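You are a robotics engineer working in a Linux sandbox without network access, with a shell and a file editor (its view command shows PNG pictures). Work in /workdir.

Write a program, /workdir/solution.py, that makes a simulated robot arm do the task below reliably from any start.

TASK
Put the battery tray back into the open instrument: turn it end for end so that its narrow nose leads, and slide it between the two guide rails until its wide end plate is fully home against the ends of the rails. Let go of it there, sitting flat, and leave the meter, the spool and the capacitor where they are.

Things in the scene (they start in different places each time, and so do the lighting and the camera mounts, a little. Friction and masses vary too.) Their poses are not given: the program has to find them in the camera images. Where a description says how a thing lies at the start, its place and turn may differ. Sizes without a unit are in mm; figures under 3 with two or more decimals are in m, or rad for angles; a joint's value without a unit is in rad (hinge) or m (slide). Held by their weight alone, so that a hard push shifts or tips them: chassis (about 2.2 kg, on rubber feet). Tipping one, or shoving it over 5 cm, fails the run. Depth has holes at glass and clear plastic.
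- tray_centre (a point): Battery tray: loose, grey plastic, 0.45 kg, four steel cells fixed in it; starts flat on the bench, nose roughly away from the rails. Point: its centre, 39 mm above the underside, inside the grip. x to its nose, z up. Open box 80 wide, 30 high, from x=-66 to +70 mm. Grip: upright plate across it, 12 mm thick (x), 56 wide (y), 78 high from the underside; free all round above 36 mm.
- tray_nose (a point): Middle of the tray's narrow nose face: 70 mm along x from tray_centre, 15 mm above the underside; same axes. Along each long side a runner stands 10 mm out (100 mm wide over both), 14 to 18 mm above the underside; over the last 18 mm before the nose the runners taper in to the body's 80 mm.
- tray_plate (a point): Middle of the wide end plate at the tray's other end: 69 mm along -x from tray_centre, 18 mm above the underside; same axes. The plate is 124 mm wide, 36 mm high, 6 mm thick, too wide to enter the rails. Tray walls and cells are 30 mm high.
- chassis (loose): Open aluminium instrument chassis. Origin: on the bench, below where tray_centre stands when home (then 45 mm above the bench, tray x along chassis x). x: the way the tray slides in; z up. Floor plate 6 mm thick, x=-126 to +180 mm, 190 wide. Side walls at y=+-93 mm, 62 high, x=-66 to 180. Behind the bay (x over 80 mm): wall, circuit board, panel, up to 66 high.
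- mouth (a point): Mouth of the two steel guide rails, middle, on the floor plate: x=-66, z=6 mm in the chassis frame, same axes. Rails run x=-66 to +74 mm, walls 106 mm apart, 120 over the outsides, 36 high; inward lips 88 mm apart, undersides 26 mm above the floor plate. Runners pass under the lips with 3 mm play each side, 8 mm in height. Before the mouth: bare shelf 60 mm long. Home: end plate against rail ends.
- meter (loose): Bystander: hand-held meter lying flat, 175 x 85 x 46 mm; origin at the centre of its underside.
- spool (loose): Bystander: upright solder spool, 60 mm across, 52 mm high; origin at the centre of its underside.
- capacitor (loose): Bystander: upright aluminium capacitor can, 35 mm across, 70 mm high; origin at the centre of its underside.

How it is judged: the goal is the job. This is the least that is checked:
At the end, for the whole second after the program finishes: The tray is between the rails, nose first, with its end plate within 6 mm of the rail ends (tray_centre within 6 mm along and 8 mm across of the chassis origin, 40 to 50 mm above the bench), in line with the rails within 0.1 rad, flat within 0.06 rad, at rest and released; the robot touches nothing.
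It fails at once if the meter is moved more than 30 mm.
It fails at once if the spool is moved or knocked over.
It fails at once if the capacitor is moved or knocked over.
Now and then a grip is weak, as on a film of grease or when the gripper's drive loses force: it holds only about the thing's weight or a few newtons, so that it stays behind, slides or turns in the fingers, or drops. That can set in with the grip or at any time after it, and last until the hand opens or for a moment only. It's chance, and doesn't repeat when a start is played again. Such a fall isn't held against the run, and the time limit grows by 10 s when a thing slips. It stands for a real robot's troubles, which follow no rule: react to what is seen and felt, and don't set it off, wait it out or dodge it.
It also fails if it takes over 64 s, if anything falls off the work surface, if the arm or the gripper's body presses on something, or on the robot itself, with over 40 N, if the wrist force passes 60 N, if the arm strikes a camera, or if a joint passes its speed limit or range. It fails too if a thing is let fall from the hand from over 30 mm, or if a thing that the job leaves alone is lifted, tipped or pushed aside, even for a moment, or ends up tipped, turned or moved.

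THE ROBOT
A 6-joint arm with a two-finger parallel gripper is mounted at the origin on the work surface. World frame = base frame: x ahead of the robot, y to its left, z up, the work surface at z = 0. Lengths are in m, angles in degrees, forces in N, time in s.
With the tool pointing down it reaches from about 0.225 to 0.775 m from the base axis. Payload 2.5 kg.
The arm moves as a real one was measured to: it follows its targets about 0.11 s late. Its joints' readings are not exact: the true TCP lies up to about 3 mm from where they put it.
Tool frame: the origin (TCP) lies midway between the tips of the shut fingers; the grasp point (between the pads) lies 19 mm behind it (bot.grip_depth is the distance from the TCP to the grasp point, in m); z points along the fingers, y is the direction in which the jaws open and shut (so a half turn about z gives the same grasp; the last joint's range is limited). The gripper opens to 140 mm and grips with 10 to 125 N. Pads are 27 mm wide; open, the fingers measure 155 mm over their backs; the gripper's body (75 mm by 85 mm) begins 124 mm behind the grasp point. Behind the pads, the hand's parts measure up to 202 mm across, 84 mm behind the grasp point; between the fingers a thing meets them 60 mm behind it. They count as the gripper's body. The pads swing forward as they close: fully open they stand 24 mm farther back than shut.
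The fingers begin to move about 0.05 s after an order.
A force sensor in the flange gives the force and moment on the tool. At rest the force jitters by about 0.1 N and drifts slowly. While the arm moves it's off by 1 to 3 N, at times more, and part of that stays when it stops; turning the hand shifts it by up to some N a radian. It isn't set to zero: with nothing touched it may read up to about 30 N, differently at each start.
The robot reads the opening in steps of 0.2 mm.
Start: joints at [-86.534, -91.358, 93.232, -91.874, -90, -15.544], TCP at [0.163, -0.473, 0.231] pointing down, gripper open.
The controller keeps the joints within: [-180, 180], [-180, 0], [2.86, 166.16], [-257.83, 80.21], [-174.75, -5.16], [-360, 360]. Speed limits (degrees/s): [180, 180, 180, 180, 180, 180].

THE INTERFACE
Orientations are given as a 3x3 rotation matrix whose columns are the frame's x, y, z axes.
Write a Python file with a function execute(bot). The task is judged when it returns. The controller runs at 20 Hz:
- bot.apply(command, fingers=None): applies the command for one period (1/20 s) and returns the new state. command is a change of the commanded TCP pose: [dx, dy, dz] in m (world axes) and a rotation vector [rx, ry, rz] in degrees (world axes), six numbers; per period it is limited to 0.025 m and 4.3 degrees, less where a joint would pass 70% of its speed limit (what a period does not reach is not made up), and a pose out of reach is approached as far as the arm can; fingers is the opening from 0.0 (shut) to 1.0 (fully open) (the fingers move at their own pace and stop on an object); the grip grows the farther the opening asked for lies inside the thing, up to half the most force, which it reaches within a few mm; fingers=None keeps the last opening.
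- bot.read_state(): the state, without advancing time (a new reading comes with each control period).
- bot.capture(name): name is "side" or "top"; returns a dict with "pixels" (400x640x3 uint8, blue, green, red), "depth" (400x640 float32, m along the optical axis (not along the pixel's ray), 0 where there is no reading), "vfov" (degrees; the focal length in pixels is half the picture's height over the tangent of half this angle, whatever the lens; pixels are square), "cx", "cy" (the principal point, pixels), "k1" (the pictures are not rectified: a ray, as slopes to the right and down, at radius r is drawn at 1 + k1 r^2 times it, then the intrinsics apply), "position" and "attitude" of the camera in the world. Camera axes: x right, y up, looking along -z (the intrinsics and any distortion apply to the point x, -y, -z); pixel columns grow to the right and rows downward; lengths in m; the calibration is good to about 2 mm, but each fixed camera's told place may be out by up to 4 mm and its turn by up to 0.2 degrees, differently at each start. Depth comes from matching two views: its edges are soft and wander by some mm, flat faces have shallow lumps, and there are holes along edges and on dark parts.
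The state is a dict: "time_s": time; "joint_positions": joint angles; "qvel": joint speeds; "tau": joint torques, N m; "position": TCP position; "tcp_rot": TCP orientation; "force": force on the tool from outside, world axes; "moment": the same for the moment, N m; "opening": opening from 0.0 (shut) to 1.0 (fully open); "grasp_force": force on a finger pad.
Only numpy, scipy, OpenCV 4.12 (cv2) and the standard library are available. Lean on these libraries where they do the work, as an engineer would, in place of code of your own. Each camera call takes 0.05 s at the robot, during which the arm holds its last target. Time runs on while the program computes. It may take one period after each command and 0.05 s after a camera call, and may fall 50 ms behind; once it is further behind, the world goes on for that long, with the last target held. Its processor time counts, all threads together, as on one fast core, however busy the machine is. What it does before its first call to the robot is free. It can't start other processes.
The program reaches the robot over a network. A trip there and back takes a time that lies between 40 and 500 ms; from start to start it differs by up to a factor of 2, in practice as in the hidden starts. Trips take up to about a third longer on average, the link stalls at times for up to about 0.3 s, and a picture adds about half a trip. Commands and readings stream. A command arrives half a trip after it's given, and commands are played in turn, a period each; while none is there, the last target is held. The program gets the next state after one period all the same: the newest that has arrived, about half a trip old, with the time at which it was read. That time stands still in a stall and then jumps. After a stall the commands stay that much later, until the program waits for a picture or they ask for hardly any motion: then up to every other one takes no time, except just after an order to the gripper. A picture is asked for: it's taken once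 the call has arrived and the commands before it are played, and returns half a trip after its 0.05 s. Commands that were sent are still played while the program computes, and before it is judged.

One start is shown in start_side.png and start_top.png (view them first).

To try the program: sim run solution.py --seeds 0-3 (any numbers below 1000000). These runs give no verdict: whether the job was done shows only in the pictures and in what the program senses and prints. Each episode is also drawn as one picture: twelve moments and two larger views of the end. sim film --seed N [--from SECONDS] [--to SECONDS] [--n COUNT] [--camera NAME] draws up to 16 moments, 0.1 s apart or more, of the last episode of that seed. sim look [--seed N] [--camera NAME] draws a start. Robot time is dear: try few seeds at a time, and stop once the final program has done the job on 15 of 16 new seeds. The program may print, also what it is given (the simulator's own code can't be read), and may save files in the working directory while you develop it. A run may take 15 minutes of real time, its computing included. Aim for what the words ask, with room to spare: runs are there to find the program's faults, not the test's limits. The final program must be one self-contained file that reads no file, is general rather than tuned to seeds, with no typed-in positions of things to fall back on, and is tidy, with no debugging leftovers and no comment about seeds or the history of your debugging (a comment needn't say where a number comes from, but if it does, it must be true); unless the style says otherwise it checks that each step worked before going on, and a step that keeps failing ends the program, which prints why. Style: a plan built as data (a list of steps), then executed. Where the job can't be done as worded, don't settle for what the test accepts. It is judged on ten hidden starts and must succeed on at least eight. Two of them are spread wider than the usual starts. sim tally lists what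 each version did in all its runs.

View /workdir/start_side.png

View /workdir/start_top.png

```bash
cd /workdir; ls -la; sim --help; sim run --help; sim look --help; nproc; python3 -c "import matplotlib; print(matplotlib.__version__)"; python3 --version
```

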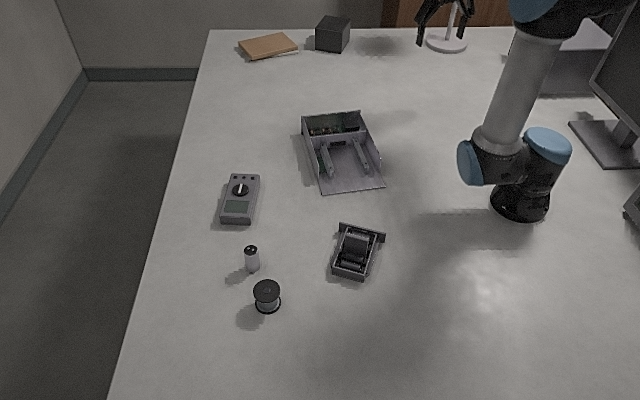

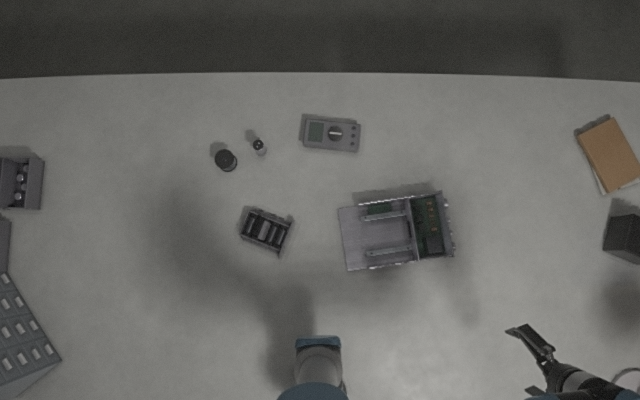

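```text
total 644
drwxr-xr-x  3 agent agent   4096 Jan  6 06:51 .
drwxr-xr-x 23 root  root    4096 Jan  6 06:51 ..
drwxr-xr-x  2 agent agent   4096 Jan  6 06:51 pics
-rw-r--r--  1 agent agent 349814 Jan  1  1970 start_side.png
-rw-r--r--  1 agent agent 294816 Jan  1  1970 start_top.png
usage: sim [-h] {run,look,film,tally} ...

positional arguments:
  {run,look,film,tally}

options:
  -h, --help            show this help message and exit
usage: sim run [-h] [--seeds SEEDS] [--film] program

positional arguments:
  program

options:
  -h, --help     show this help message and exit
  --seeds SEEDS
  --film
usage: sim look [-h] [--seed SEED] [--camera CAMERA]

options:
  -h, --help       show this help message and exit
  --seed SEED
  --camera CAMERA
4
Python 3.13.15
Traceback (most recent call last):
  File "<string>", line 1, in <module>
    import matplotlib; print(matplotlib.__version__)
    ^^^^^^^^^^^^^^^^^
ModuleNotFoundError: No module named 'matplotlib'
```

```bash
cd /workdir; mkdir -p data; cat > cap.py <<'E'
import pickle, time, os, glob
import numpy as np
def execute(bot):
    s=bot.read_state()
    out={'state':s,'caps':[]}
    for i in range(3):
        for n in ('top','side'):
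            c=bot.capture(n); out['caps'].append((n,c))
            print(n, bot.read_state()['time_s'])
    print({k:v for k,v in c.items() if k not in('pixels','depth')})
    print(s, bot.grip_depth, [a for a in dir(bot) if not a.startswith('_')])
    pickle.dump(out,open('/workdir/data/cap_%d.pkl'%int(time.time()*1000),'wb'))
E
sim run cap.py --seeds 0-5; ls -la data pics
```

```text
seed 0: ran (3.63 s)
  peaks (forces smoothed over 0.04 s; joint_speed as a share of its limit): {'wrist_N': 0.02, 'joint_speed': 0.0}
  printed:
    top 0.2833
    side 0.675
    top 1.0583
    side 1.45
    top 1.8333
    side 2.2167
    {'vfov': 49.535599073291955, 'cx': 313.5017223527975, 'cy': 202.2854899389397, 'k1': 0.032388353739557854, 'position': array([0.61141789, 0.82564101, 0.86392632]), 'attitude': array([[-0.99990057,  0.00829315,  0.01140517],
           [ 0.00216716, -0.70880743,  0.7053987 ],
           [ 0.01393405,  0.70535328,  0.70871898]])}
    {'time_s': 0.0, 'joint_positions': array([-86.53427416, -91.35812043,  93.23237997, -91.87378245,
           -90.00021046, -15.5454909 ]), 'qvel': array([ 0.01121472, -0.00825165, -0.02086566, -0.05428994, -0.03194075,
            0.00492421]), 'tau': array([ 3.23969317e-02, -2.24889945e+01, -2.36961385e+01, -2.67750262e+00,
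           -3.96593275e-03,  1.58711385e-02]), 'position': array([ 0.162874  , -0.4727329 ,  0.23119296]), 'tcp_rot': array([[ 3.25753251e-01, -9.45454821e-01, -4.16985412e-06],
           [-9.45454821e-01, -3.25753251e-01,  8.08951578e-06],
           [-9.00661524e-06,  1.30722262e-06, -1.00000000e+00]]), 'force': array([  5.10052412,   9.27740401, -15.50610979]), 'moment': array([ 0.30889105, -0.02397175,  0.08791316]), 'grasp_force': 0.0, 'opening': 0.9995571428571428} 0.0188 ['PlanningError', 'apply', 'capture', 'grip_depth', 'read_state']
seed 1: ran (3.92 s)
  peaks (forces smoothed over 0.04 s; joint_speed as a share of its limit): {'wrist_N': 0.02, 'joint_speed': 0.0}
  printed:
    top 0.3167
    side 0.7417
    top 1.1833
    side 1.625
    top 2.0583
    side 2.4917
    {'vfov': 49.535599073291955, 'cx': 313.5017223527975, 'cy': 202.2854899389397, 'k1': 0.032388353739557854, 'position': array([0.61092879, 0.84017781, 0.87810432]), 'attitude': array([[-0.99921248, -0.03710002,  0.01407123],
           [ 0.03634131, -0.71332517,  0.69989036],
           [-0.01592859,  0.69985055,  0.71411168]])}
    {'time_s': 0.0, 'joint_positions': array([-86.53358662, -91.35812043,  93.23169242, -91.87378245,
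           -90.00021046, -15.5441158 ]), 'qvel': array([-0.02229732,  0.01537201, -0.01371812, -0.03613775,  0.0613128 ,
            0.04720872]), 'tau': array([  0.04100327, -22.54103701, -23.67649582,  -2.67160875,
             0.03989006,   0.03695432]), 'position': array([ 0.16287993, -0.47273521,  0.23119886]), 'tcp_rot': array([[ 3.25741906e-01, -9.45458730e-01, -3.44439009e-06],
           [-9.45458730e-01, -3.25741906e-01, -3.88857922e-06],
           [ 2.55450898e-06,  4.52320189e-06, -1.00000000e+00]]), 'force': array([ 1.23629277, -9.21931057, -4.00857503]), 'moment': array([ 2.54799858e-02, -2.10448099e-05,  1.77452164e-02]), 'grasp_force': 0.0, 'opening': 0.9995571428571428} 0.0188 ['PlanningError', 'apply', 'capture', 'grip_depth', 'read_state']
seed 2: ran (3.51 s)
  peaks (forces smoothed over 0.04 s; joint_speed as a share of its limit): {'wrist_N': 0.02, 'joint_speed': 0.0}
  printed:
    top 0.2667
    side 0.625
    top 1.0
    side 1.3667
    top 1.7333
    side 2.1
    {'vfov': 49.535599073291955, 'cx': 313.5017223527975, 'cy': 202.2854899389397, 'k1': 0.032388353739557854, 'position': array([0.60664893, 0.84287696, 0.89950723]), 'attitude': array([[-0.99995641,  0.00833325, -0.00421051],
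           [-0.00890161, -0.71488062,  0.69918986],
           [ 0.00281651,  0.69919687,  0.71492364]])}
    {'time_s': 0.0, 'joint_positions': array([-86.53289907, -91.35812043,  93.23237997, -91.87378245,
           -90.00021046, -15.5441158 ]), 'qvel': array([-0.0283406 , -0.01488471,  0.05848182, -0.01663594,  0.03783114,
           -0.03070953]), 'tau': array([ 3.25395047e-02, -2.25760205e+01, -2.36976894e+01, -2.67829380e+00,
           -3.64767466e-04, -2.85919445e-02]), 'position': array([ 0.16288534, -0.47272899,  0.23119296]), 'tcp_rot': array([[ 3.25753251e-01, -9.45454821e-01, -4.17004827e-06],
           [-9.45454821e-01, -3.25753251e-01,  8.08941570e-06],
           [-9.00658386e-06,  1.30743878e-06, -1.00000000e+00]]), 'force': array([ -0.38605387,  -3.20490441, -13.40669277]), 'moment': array([ 0.07157321, -0.202666  ,  0.04727045]), 'grasp_force': 0.0, 'opening': 0.9995571428571428} 0.0188 ['PlanningError', 'apply', 'capture', 'grip_depth', 'read_state']
seed 3: ran (3.03 s)
  peaks (forces smoothed over 0.04 s; joint_speed as a share of its limit): {'wrist_N': 0.02, 'joint_speed': 0.0}
  printed:
    top 0.2083
    side 0.5
    top 0.7917
    side 1.0833
    top 1.3667
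    side 1.6583
    {'vfov': 49.535599073291955, 'cx': 313.5017223527975, 'cy': 202.2854899389397, 'k1': 0.032388353739557854, 'position': array([0.59100898, 0.84757812, 0.8636785 ]), 'attitude': array([[-0.99997211,  0.00236755,  0.00708267],
           [ 0.00349714, -0.68953781,  0.72424125],
           [ 0.00659845,  0.72424582,  0.6895103 ]])}
    {'time_s': 0.0, 'joint_positions': array([-86.53358662, -91.35812043,  93.23169242, -91.87378245,
           -89.99952291, -15.5441158 ]), 'qvel': array([-0.03632142,  0.03104245,  0.03296808, -0.00698924, -0.00110648,
           -0.01932915]), 'tau': array([-6.77464684e-04, -2.26347964e+01, -2.37066305e+01, -2.63376853e+00,
            1.83632555e-02, -5.69520945e-03]), 'position': array([ 0.16288405, -0.47273497,  0.23119886]), 'tcp_rot': array([[ 3.25741906e-01, -9.45458730e-01,  8.53365487e-06],
           [-9.45458730e-01, -3.25741906e-01, -3.16301811e-06],
           [ 5.77027209e-06, -7.03789095e-06, -1.00000000e+00]]), 'force': array([4.49296391, 0.2386376 , 0.92098463]), 'moment': array([-0.00932344, -0.05759524,  0.04069793]), 'grasp_force': 0.0, 'opening': 0.9995571428571428} 0.0188 ['PlanningError', 'apply', 'capture', 'grip_depth', 'read_state']
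seed 4: ran (2.98 s)
  peaks (forces smoothed over 0.04 s; joint_speed as a share of its limit): {'wrist_N': 0.02, 'joint_speed': 0.0}
  printed:
    top 0.2083
    side 0.4917
    top 0.7667
    side 1.05
    top 1.325
    side 1.6083
    {'vfov': 49.535599073291955, 'cx': 313.5017223527975, 'cy': 202.2854899389397, 'k1': 0.032388353739557854, 'position': array([0.6266544 , 0.81372329, 0.89259131]), 'attitude': array([[-0.99816772, -0.04031205,  0.04512372],
           [ 0.0603456 , -0.71781518,  0.69361356],
           [ 0.0044295 ,  0.69506569,  0.71893259]])}
    {'time_s': 0.0, 'joint_positions': array([-86.53358662, -91.35812043,  93.23169242, -91.8730949 ,
           -90.00021046, -15.5441158 ]), 'qvel': array([-0.01831515,  0.01830484,  0.01388049, -0.05575237, -0.01390019,
            0.0164518 ]), 'tau': array([ 2.56181799e-02, -2.26068136e+01, -2.37068082e+01, -2.66255531e+00,
           -3.58576396e-02, -2.17216155e-02]), 'position': array([ 0.16287968, -0.4727311 ,  0.23119766]), 'tcp_rot': array([[ 3.25741906e-01, -9.45458730e-01, -4.16995120e-06],
           [-9.45458730e-01, -3.25741906e-01,  8.08946574e-06],
           [-9.00658386e-06,  1.30743878e-06, -1.00000000e+00]]), 'force': array([-11.47309637,  -1.19310543,  -3.33621114]), 'moment': array([-0.05811613,  0.31648704,  0.09656078]), 'grasp_force': 0.0, 'opening': 0.9995571428571428} 0.0188 ['PlanningError', 'apply', 'capture', 'grip_depth', 'read_state']
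seed 5: ran (3.92 s)
  peaks (forces smoothed over 0.04 s; joint_speed as a share of its limit): {'wrist_N': 0.02, 'joint_speed': 0.0}
  printed:
    top 0.3083
    side 0.7417
    top 1.1833
    side 1.6167
    top 2.0583
    side 2.4833
    {'vfov': 49.535599073291955, 'cx': 313.5017223527975, 'cy': 202.2854899389397, 'k1': 0.032388353739557854, 'position': array([0.59505423, 0.83706287, 0.88243963]), 'attitude': array([[-0.99948185, -0.03181929,  0.00485451],
           [ 0.02584124, -0.70332142,  0.71040215],
           [-0.01919021,  0.7101595 ,  0.70377924]])}
    {'time_s': 0.0, 'joint_positions': array([-86.53358662, -91.35812043,  93.23169242, -91.87447   ,
           -90.00021046, -15.54480335]), 'qvel': array([ 0.00014963,  0.0579741 ,  0.00403848, -0.0773741 ,  0.02340279,
            0.00416226]), 'tau': array([ 2.95438281e-02, -2.26795522e+01, -2.37465596e+01, -2.64426308e+00,
           -4.65095138e-02,  1.84731043e-02]), 'position': array([ 0.16288018, -0.47273933,  0.23120006]), 'tcp_rot': array([[ 3.25753251e-01, -9.45454821e-01, -2.71882899e-06],
           [-9.45454821e-01, -3.25753251e-01, -1.58666242e-05],
           [ 1.41155089e-05,  7.73913439e-06, -1.00000000e+00]]), 'force': array([  1.90424363, -10.83249738,  -2.19717323]), 'moment': array([-0.74348223, -0.06598766, -0.32591191]), 'grasp_force': 0.0, 'opening': 0.9995571428571428} 0.0188 ['PlanningError', 'apply', 'capture', 'grip_depth', 'read_state']
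6 run
data:
total 63032
drwxr-xr-x 2 agent agent     4096 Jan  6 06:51 .
drwxr-xr-x 4 agent agent     4096 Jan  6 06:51 ..
-rw-r--r-- 1 agent agent 10754770 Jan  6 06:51 cap_1799218300761.pkl
-rw-r--r-- 1 agent agent 10754770 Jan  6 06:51 cap_1799218302265.pkl
-rw-r--r-- 1 agent agent 10754770 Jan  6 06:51 cap_1799218302339.pkl
-rw-r--r-- 1 agent agent 10754770 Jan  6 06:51 cap_1799218302450.pkl
-rw-r--r-- 1 agent agent 10754770 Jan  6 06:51 cap_1799218309471.pkl
-rw-r--r-- 1 agent agent 10754770 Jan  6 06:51 cap_1799218311590.pkl

pics:
total 8
drwxr-xr-x 2 agent agent 4096 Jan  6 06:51 .
drwxr-xr-x 4 agent agent 4096 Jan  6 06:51 ..
```

```bash
cd /workdir; cat > viz.py <<'E'
import pickle,glob,numpy as np,cv2
def cloud(c):
    h,w=c['depth'].shape
    f=h/2/np.tan(np.radians(c['vfov'])/2)
    u,v=np.meshgrid(np.arange(w),np.arange(h))
    xd=(u-c['cx'])/f; yd=(v-c['cy'])/f
    x,y=xd.copy(),yd.copy()
    for _ in range(6):
        s=1+c['k1']*(x*x+y*y); x=xd/s;y=yd/s
    d=c['depth']
    P=np.stack([x*d,-y*d,-d],-1)@c['attitude'].T+c['position']
    return P,d>0
def proj(c,P):
    f=200/np.tan(np.radians(c['vfov'])/2)
    q=(P-c['position'])@c['attitude']
    x=q[...,0]/-q[...,2];y=q[...,1]/q[...,2]
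    s=1+c['k1']*(x*x+y*y)
    return np.stack([c['cx']+f*x*s,c['cy']+f*y*s],-1)
if __name__=='__main__':
  fs=sorted(glob.glob('data/cap_*.pkl'))
  rows=[]
  for f in fs:
    d=pickle.load(open(f,'rb'))
    r=[]
    for n,c in d['caps'][:2]:
        print(n,{k:np.round(v,3).tolist() for k,v in c.items() if k not in('pixels','depth')})
        P,ok=cloud(c)
        z=cv2.applyColorMap(np.clip((P[...,2]+.01)/.1*255,0,255).astype(np.uint8),cv2.COLORMAP_TURBO); z[~ok]=0
        r+=[c['pixels'],z]
    rows.append(np.vstack([np.hstack(r[:2]),np.hstack(r[2:])]))
  for i,r in enumerate(rows): cv2.imwrite(f'pics/v{i}.png',r)
  cv2.imwrite('pics/all.png',np.vstack([np.hstack([rows[i][:400,:640] for i in (k,k+1)]) for k in (0,2,4)]))
E
python3 viz.py
```

View /workdir/pics/v0.png

View /workdir/pics/all.png

```text
top {'vfov': 54.4, 'cx': 315.324, 'cy': 196.345, 'k1': -0.086, 'position': [0.409, 0.033, 1.207], 'attitude': [[0.023, 0.989, -0.145], [-1.0, 0.022, -0.011], [-0.008, 0.145, 0.989]]}
side {'vfov': 49.536, 'cx': 313.502, 'cy': 202.285, 'k1': 0.032, 'position': [0.591, 0.848, 0.864], 'attitude': [[-1.0, 0.002, 0.007], [0.003, -0.69, 0.724], [0.007, 0.724, 0.69]]}
top {'vfov': 54.4, 'cx': 315.324, 'cy': 196.345, 'k1': -0.086, 'position': [0.401, 0.022, 1.18], 'attitude': [[-0.006, 0.985, -0.171], [-1.0, -0.005, 0.003], [0.002, 0.171, 0.985]]}
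side {'vfov': 49.536, 'cx': 313.502, 'cy': 202.285, 'k1': 0.032, 'position': [0.611, 0.826, 0.864], 'attitude': [[-1.0, 0.008, 0.011], [0.002, -0.709, 0.705], [0.014, 0.705, 0.709]]}
top {'vfov': 54.4, 'cx': 315.324, 'cy': 196.345, 'k1': -0.086, 'position': [0.386, 0.032, 1.202], 'attitude': [[-0.02, 0.984, -0.179], [-1.0, -0.02, 0.001], [-0.003, 0.179, 0.984]]}
side {'vfov': 49.536, 'cx': 313.502, 'cy': 202.285, 'k1': 0.032, 'position': [0.611, 0.84, 0.878], 'attitude': [[-0.999, -0.037, 0.014], [0.036, -0.713, 0.7], [-0.016, 0.7, 0.714]]}
top {'vfov': 54.4, 'cx': 315.324, 'cy': 196.345, 'k1': -0.086, 'position': [0.396, 0.05, 1.205], 'attitude': [[0.015, 0.985, -0.174], [-0.999, 0.019, 0.025], [0.028, 0.173, 0.984]]}
side {'vfov': 49.536, 'cx': 313.502, 'cy': 202.285, 'k1': 0.032, 'position': [0.607, 0.843, 0.9], 'attitude': [[-1.0, 0.008, -0.004], [-0.009, -0.715, 0.699], [0.003, 0.699, 0.715]]}
top {'vfov': 54.4, 'cx': 315.324, 'cy': 196.345, 'k1': -0.086, 'position': [0.387, 0.019, 1.206], 'attitude': [[0.013, 0.983, -0.181], [-1.0, 0.011, -0.015], [-0.013, 0.181, 0.983]]}
side {'vfov': 49.536, 'cx': 313.502, 'cy': 202.285, 'k1': 0.032, 'position': [0.627, 0.814, 0.893], 'attitude': [[-0.998, -0.04, 0.045], [0.06, -0.718, 0.694], [0.004, 0.695, 0.719]]}
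top {'vfov': 54.4, 'cx': 315.324, 'cy': 196.345, 'k1': -0.086, 'position': [0.395, 0.045, 1.194], 'attitude': [[-0.015, 0.986, -0.166], [-1.0, -0.012, 0.019], [0.017, 0.167, 0.986]]}
side {'vfov': 49.536, 'cx': 313.502, 'cy': 202.285, 'k1': 0.032, 'position': [0.595, 0.837, 0.882], 'attitude': [[-0.999, -0.032, 0.005], [0.026, -0.703, 0.71], [-0.019, 0.71, 0.704]]}
```

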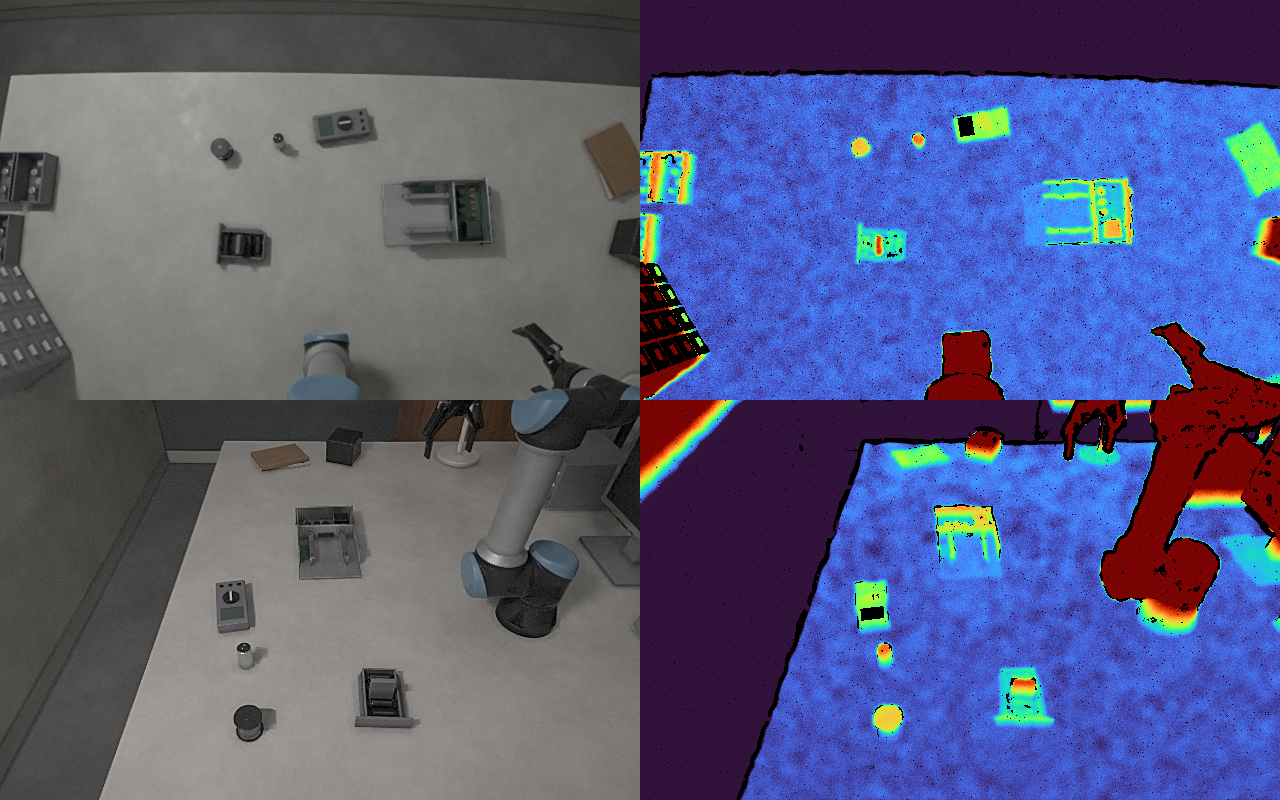

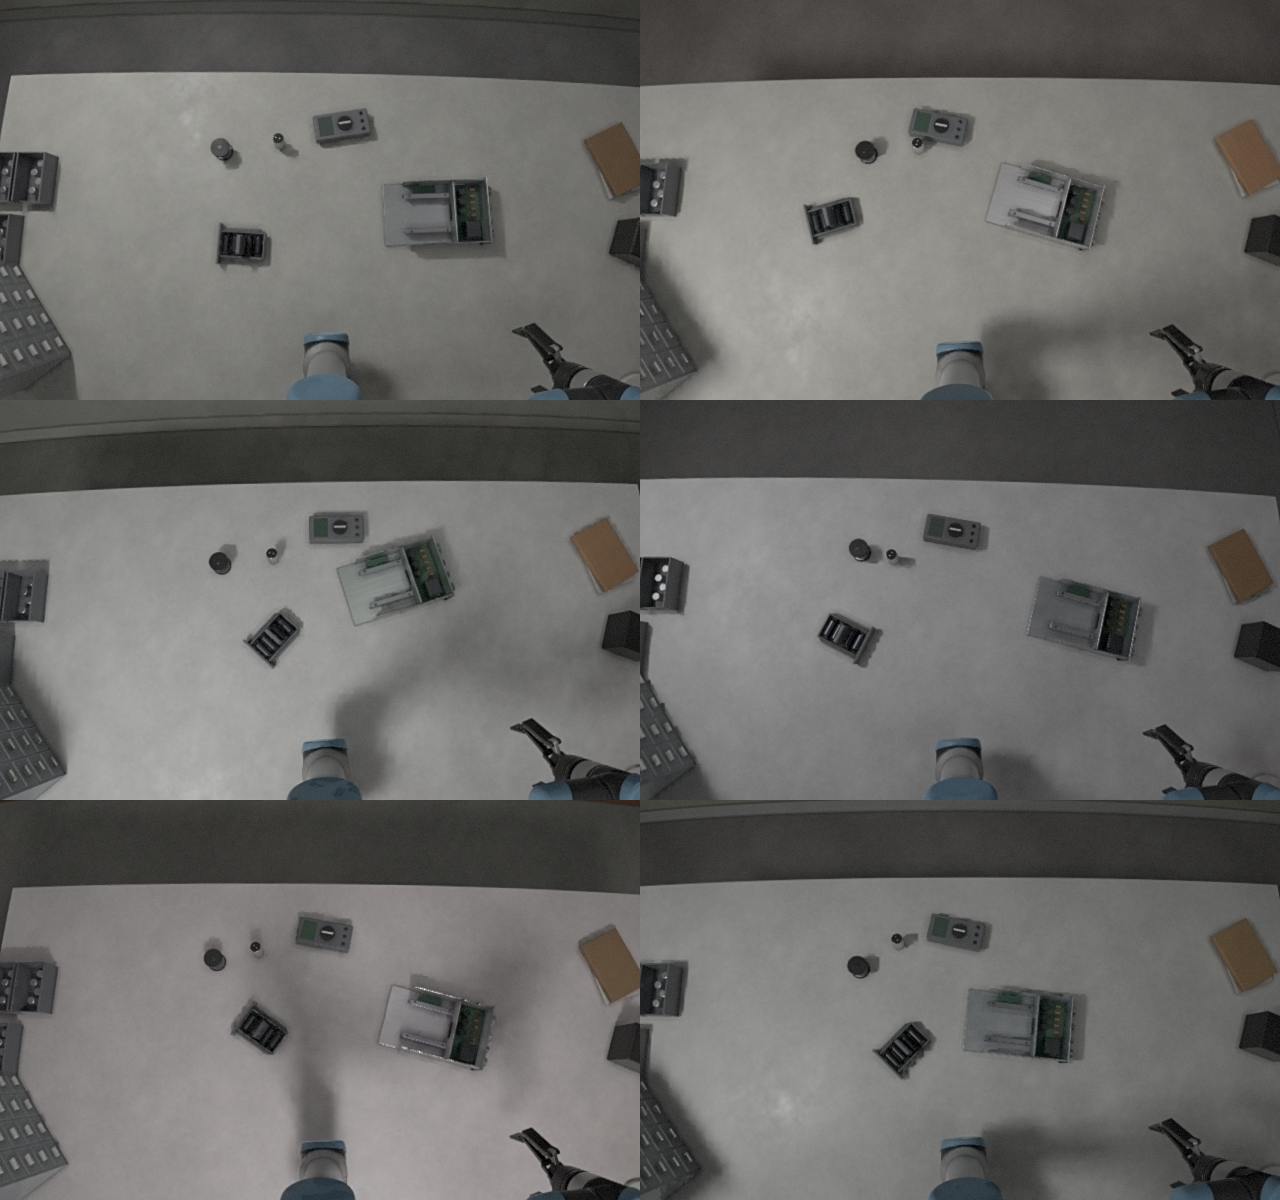

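```bash
cd /workdir; cat > z.py <<'E'
from viz import *
fs=sorted(glob.glob('data/cap_*.pkl'))
d=pickle.load(open(fs[0],'rb'))
def zi(c):
    P,ok=cloud(c)
    z=cv2.applyColorMap(np.clip((P[...,2]+.01)/.1*255,0,255).astype(np.uint8),cv2.COLORMAP_TURBO); z[~ok]=0
    return z
def crop(im,x,y,w,h,s): return cv2.resize(im[y:y+h,x:x+w],None,fx=s,fy=s,interpolation=cv2.INTER_NEAREST)
t=[c for n,c in d['caps'] if n=='top']; s=[c for n,c in d['caps'] if n=='side']
def g(im): return np.clip(im.astype(float)*1.7,0,255).astype(np.uint8)
rows=[]
for cs,box in((t,(372,165,130,95,4)),(s,(265,95,130,95,4))):
    rows.append(np.hstack([crop(g(cs[0]['pixels']),*box),crop(zi(cs[0]),*box),crop(zi(cs[1]),*box)]))
for cs,box in((t,(200,215,104,64,5)),(s,(335,265,104,70,5))):
    rows.append(np.hstack([crop(g(cs[0]['pixels']),*box),crop(zi(cs[0]),*box),crop(zi(cs[1]),*box)]))
cv2.imwrite('pics/z.png',np.vstack(rows))
for cs in (t,s):
    Z=[cloud(c)[0][...,2][250:330,60+100:200] for c in cs]
    ok=np.all([abs(z)<.02 for z in Z],0)
    print([ (z[ok].mean(),z[ok].std()) for z in Z],(Z[0]-Z[1])[ok].std())
    print((cs[0]['pixels'].astype(float)-cs[1]['pixels']).std())
E
python3 z.py
```

View /workdir/pics/z.png

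```text
[(np.float64(0.0017096055456573655), np.float64(0.0027912997840443955)), (np.float64(0.0015859752665169124), np.float64(0.00284250377616516)), (np.float64(0.0015113590426620084), np.float64(0.002715321117944354))] 0.003592456899642413
2.3253449422968675
[(np.float64(-0.00022197759570359406), np.float64(0.0020853867262005093)), (np.float64(4.532400960996405e-05), np.float64(0.0020210026613626314)), (np.float64(-0.0005031711762999931), np.float64(0.0020441593785252236))] 0.0025392310699550633
3.80679492989645
```

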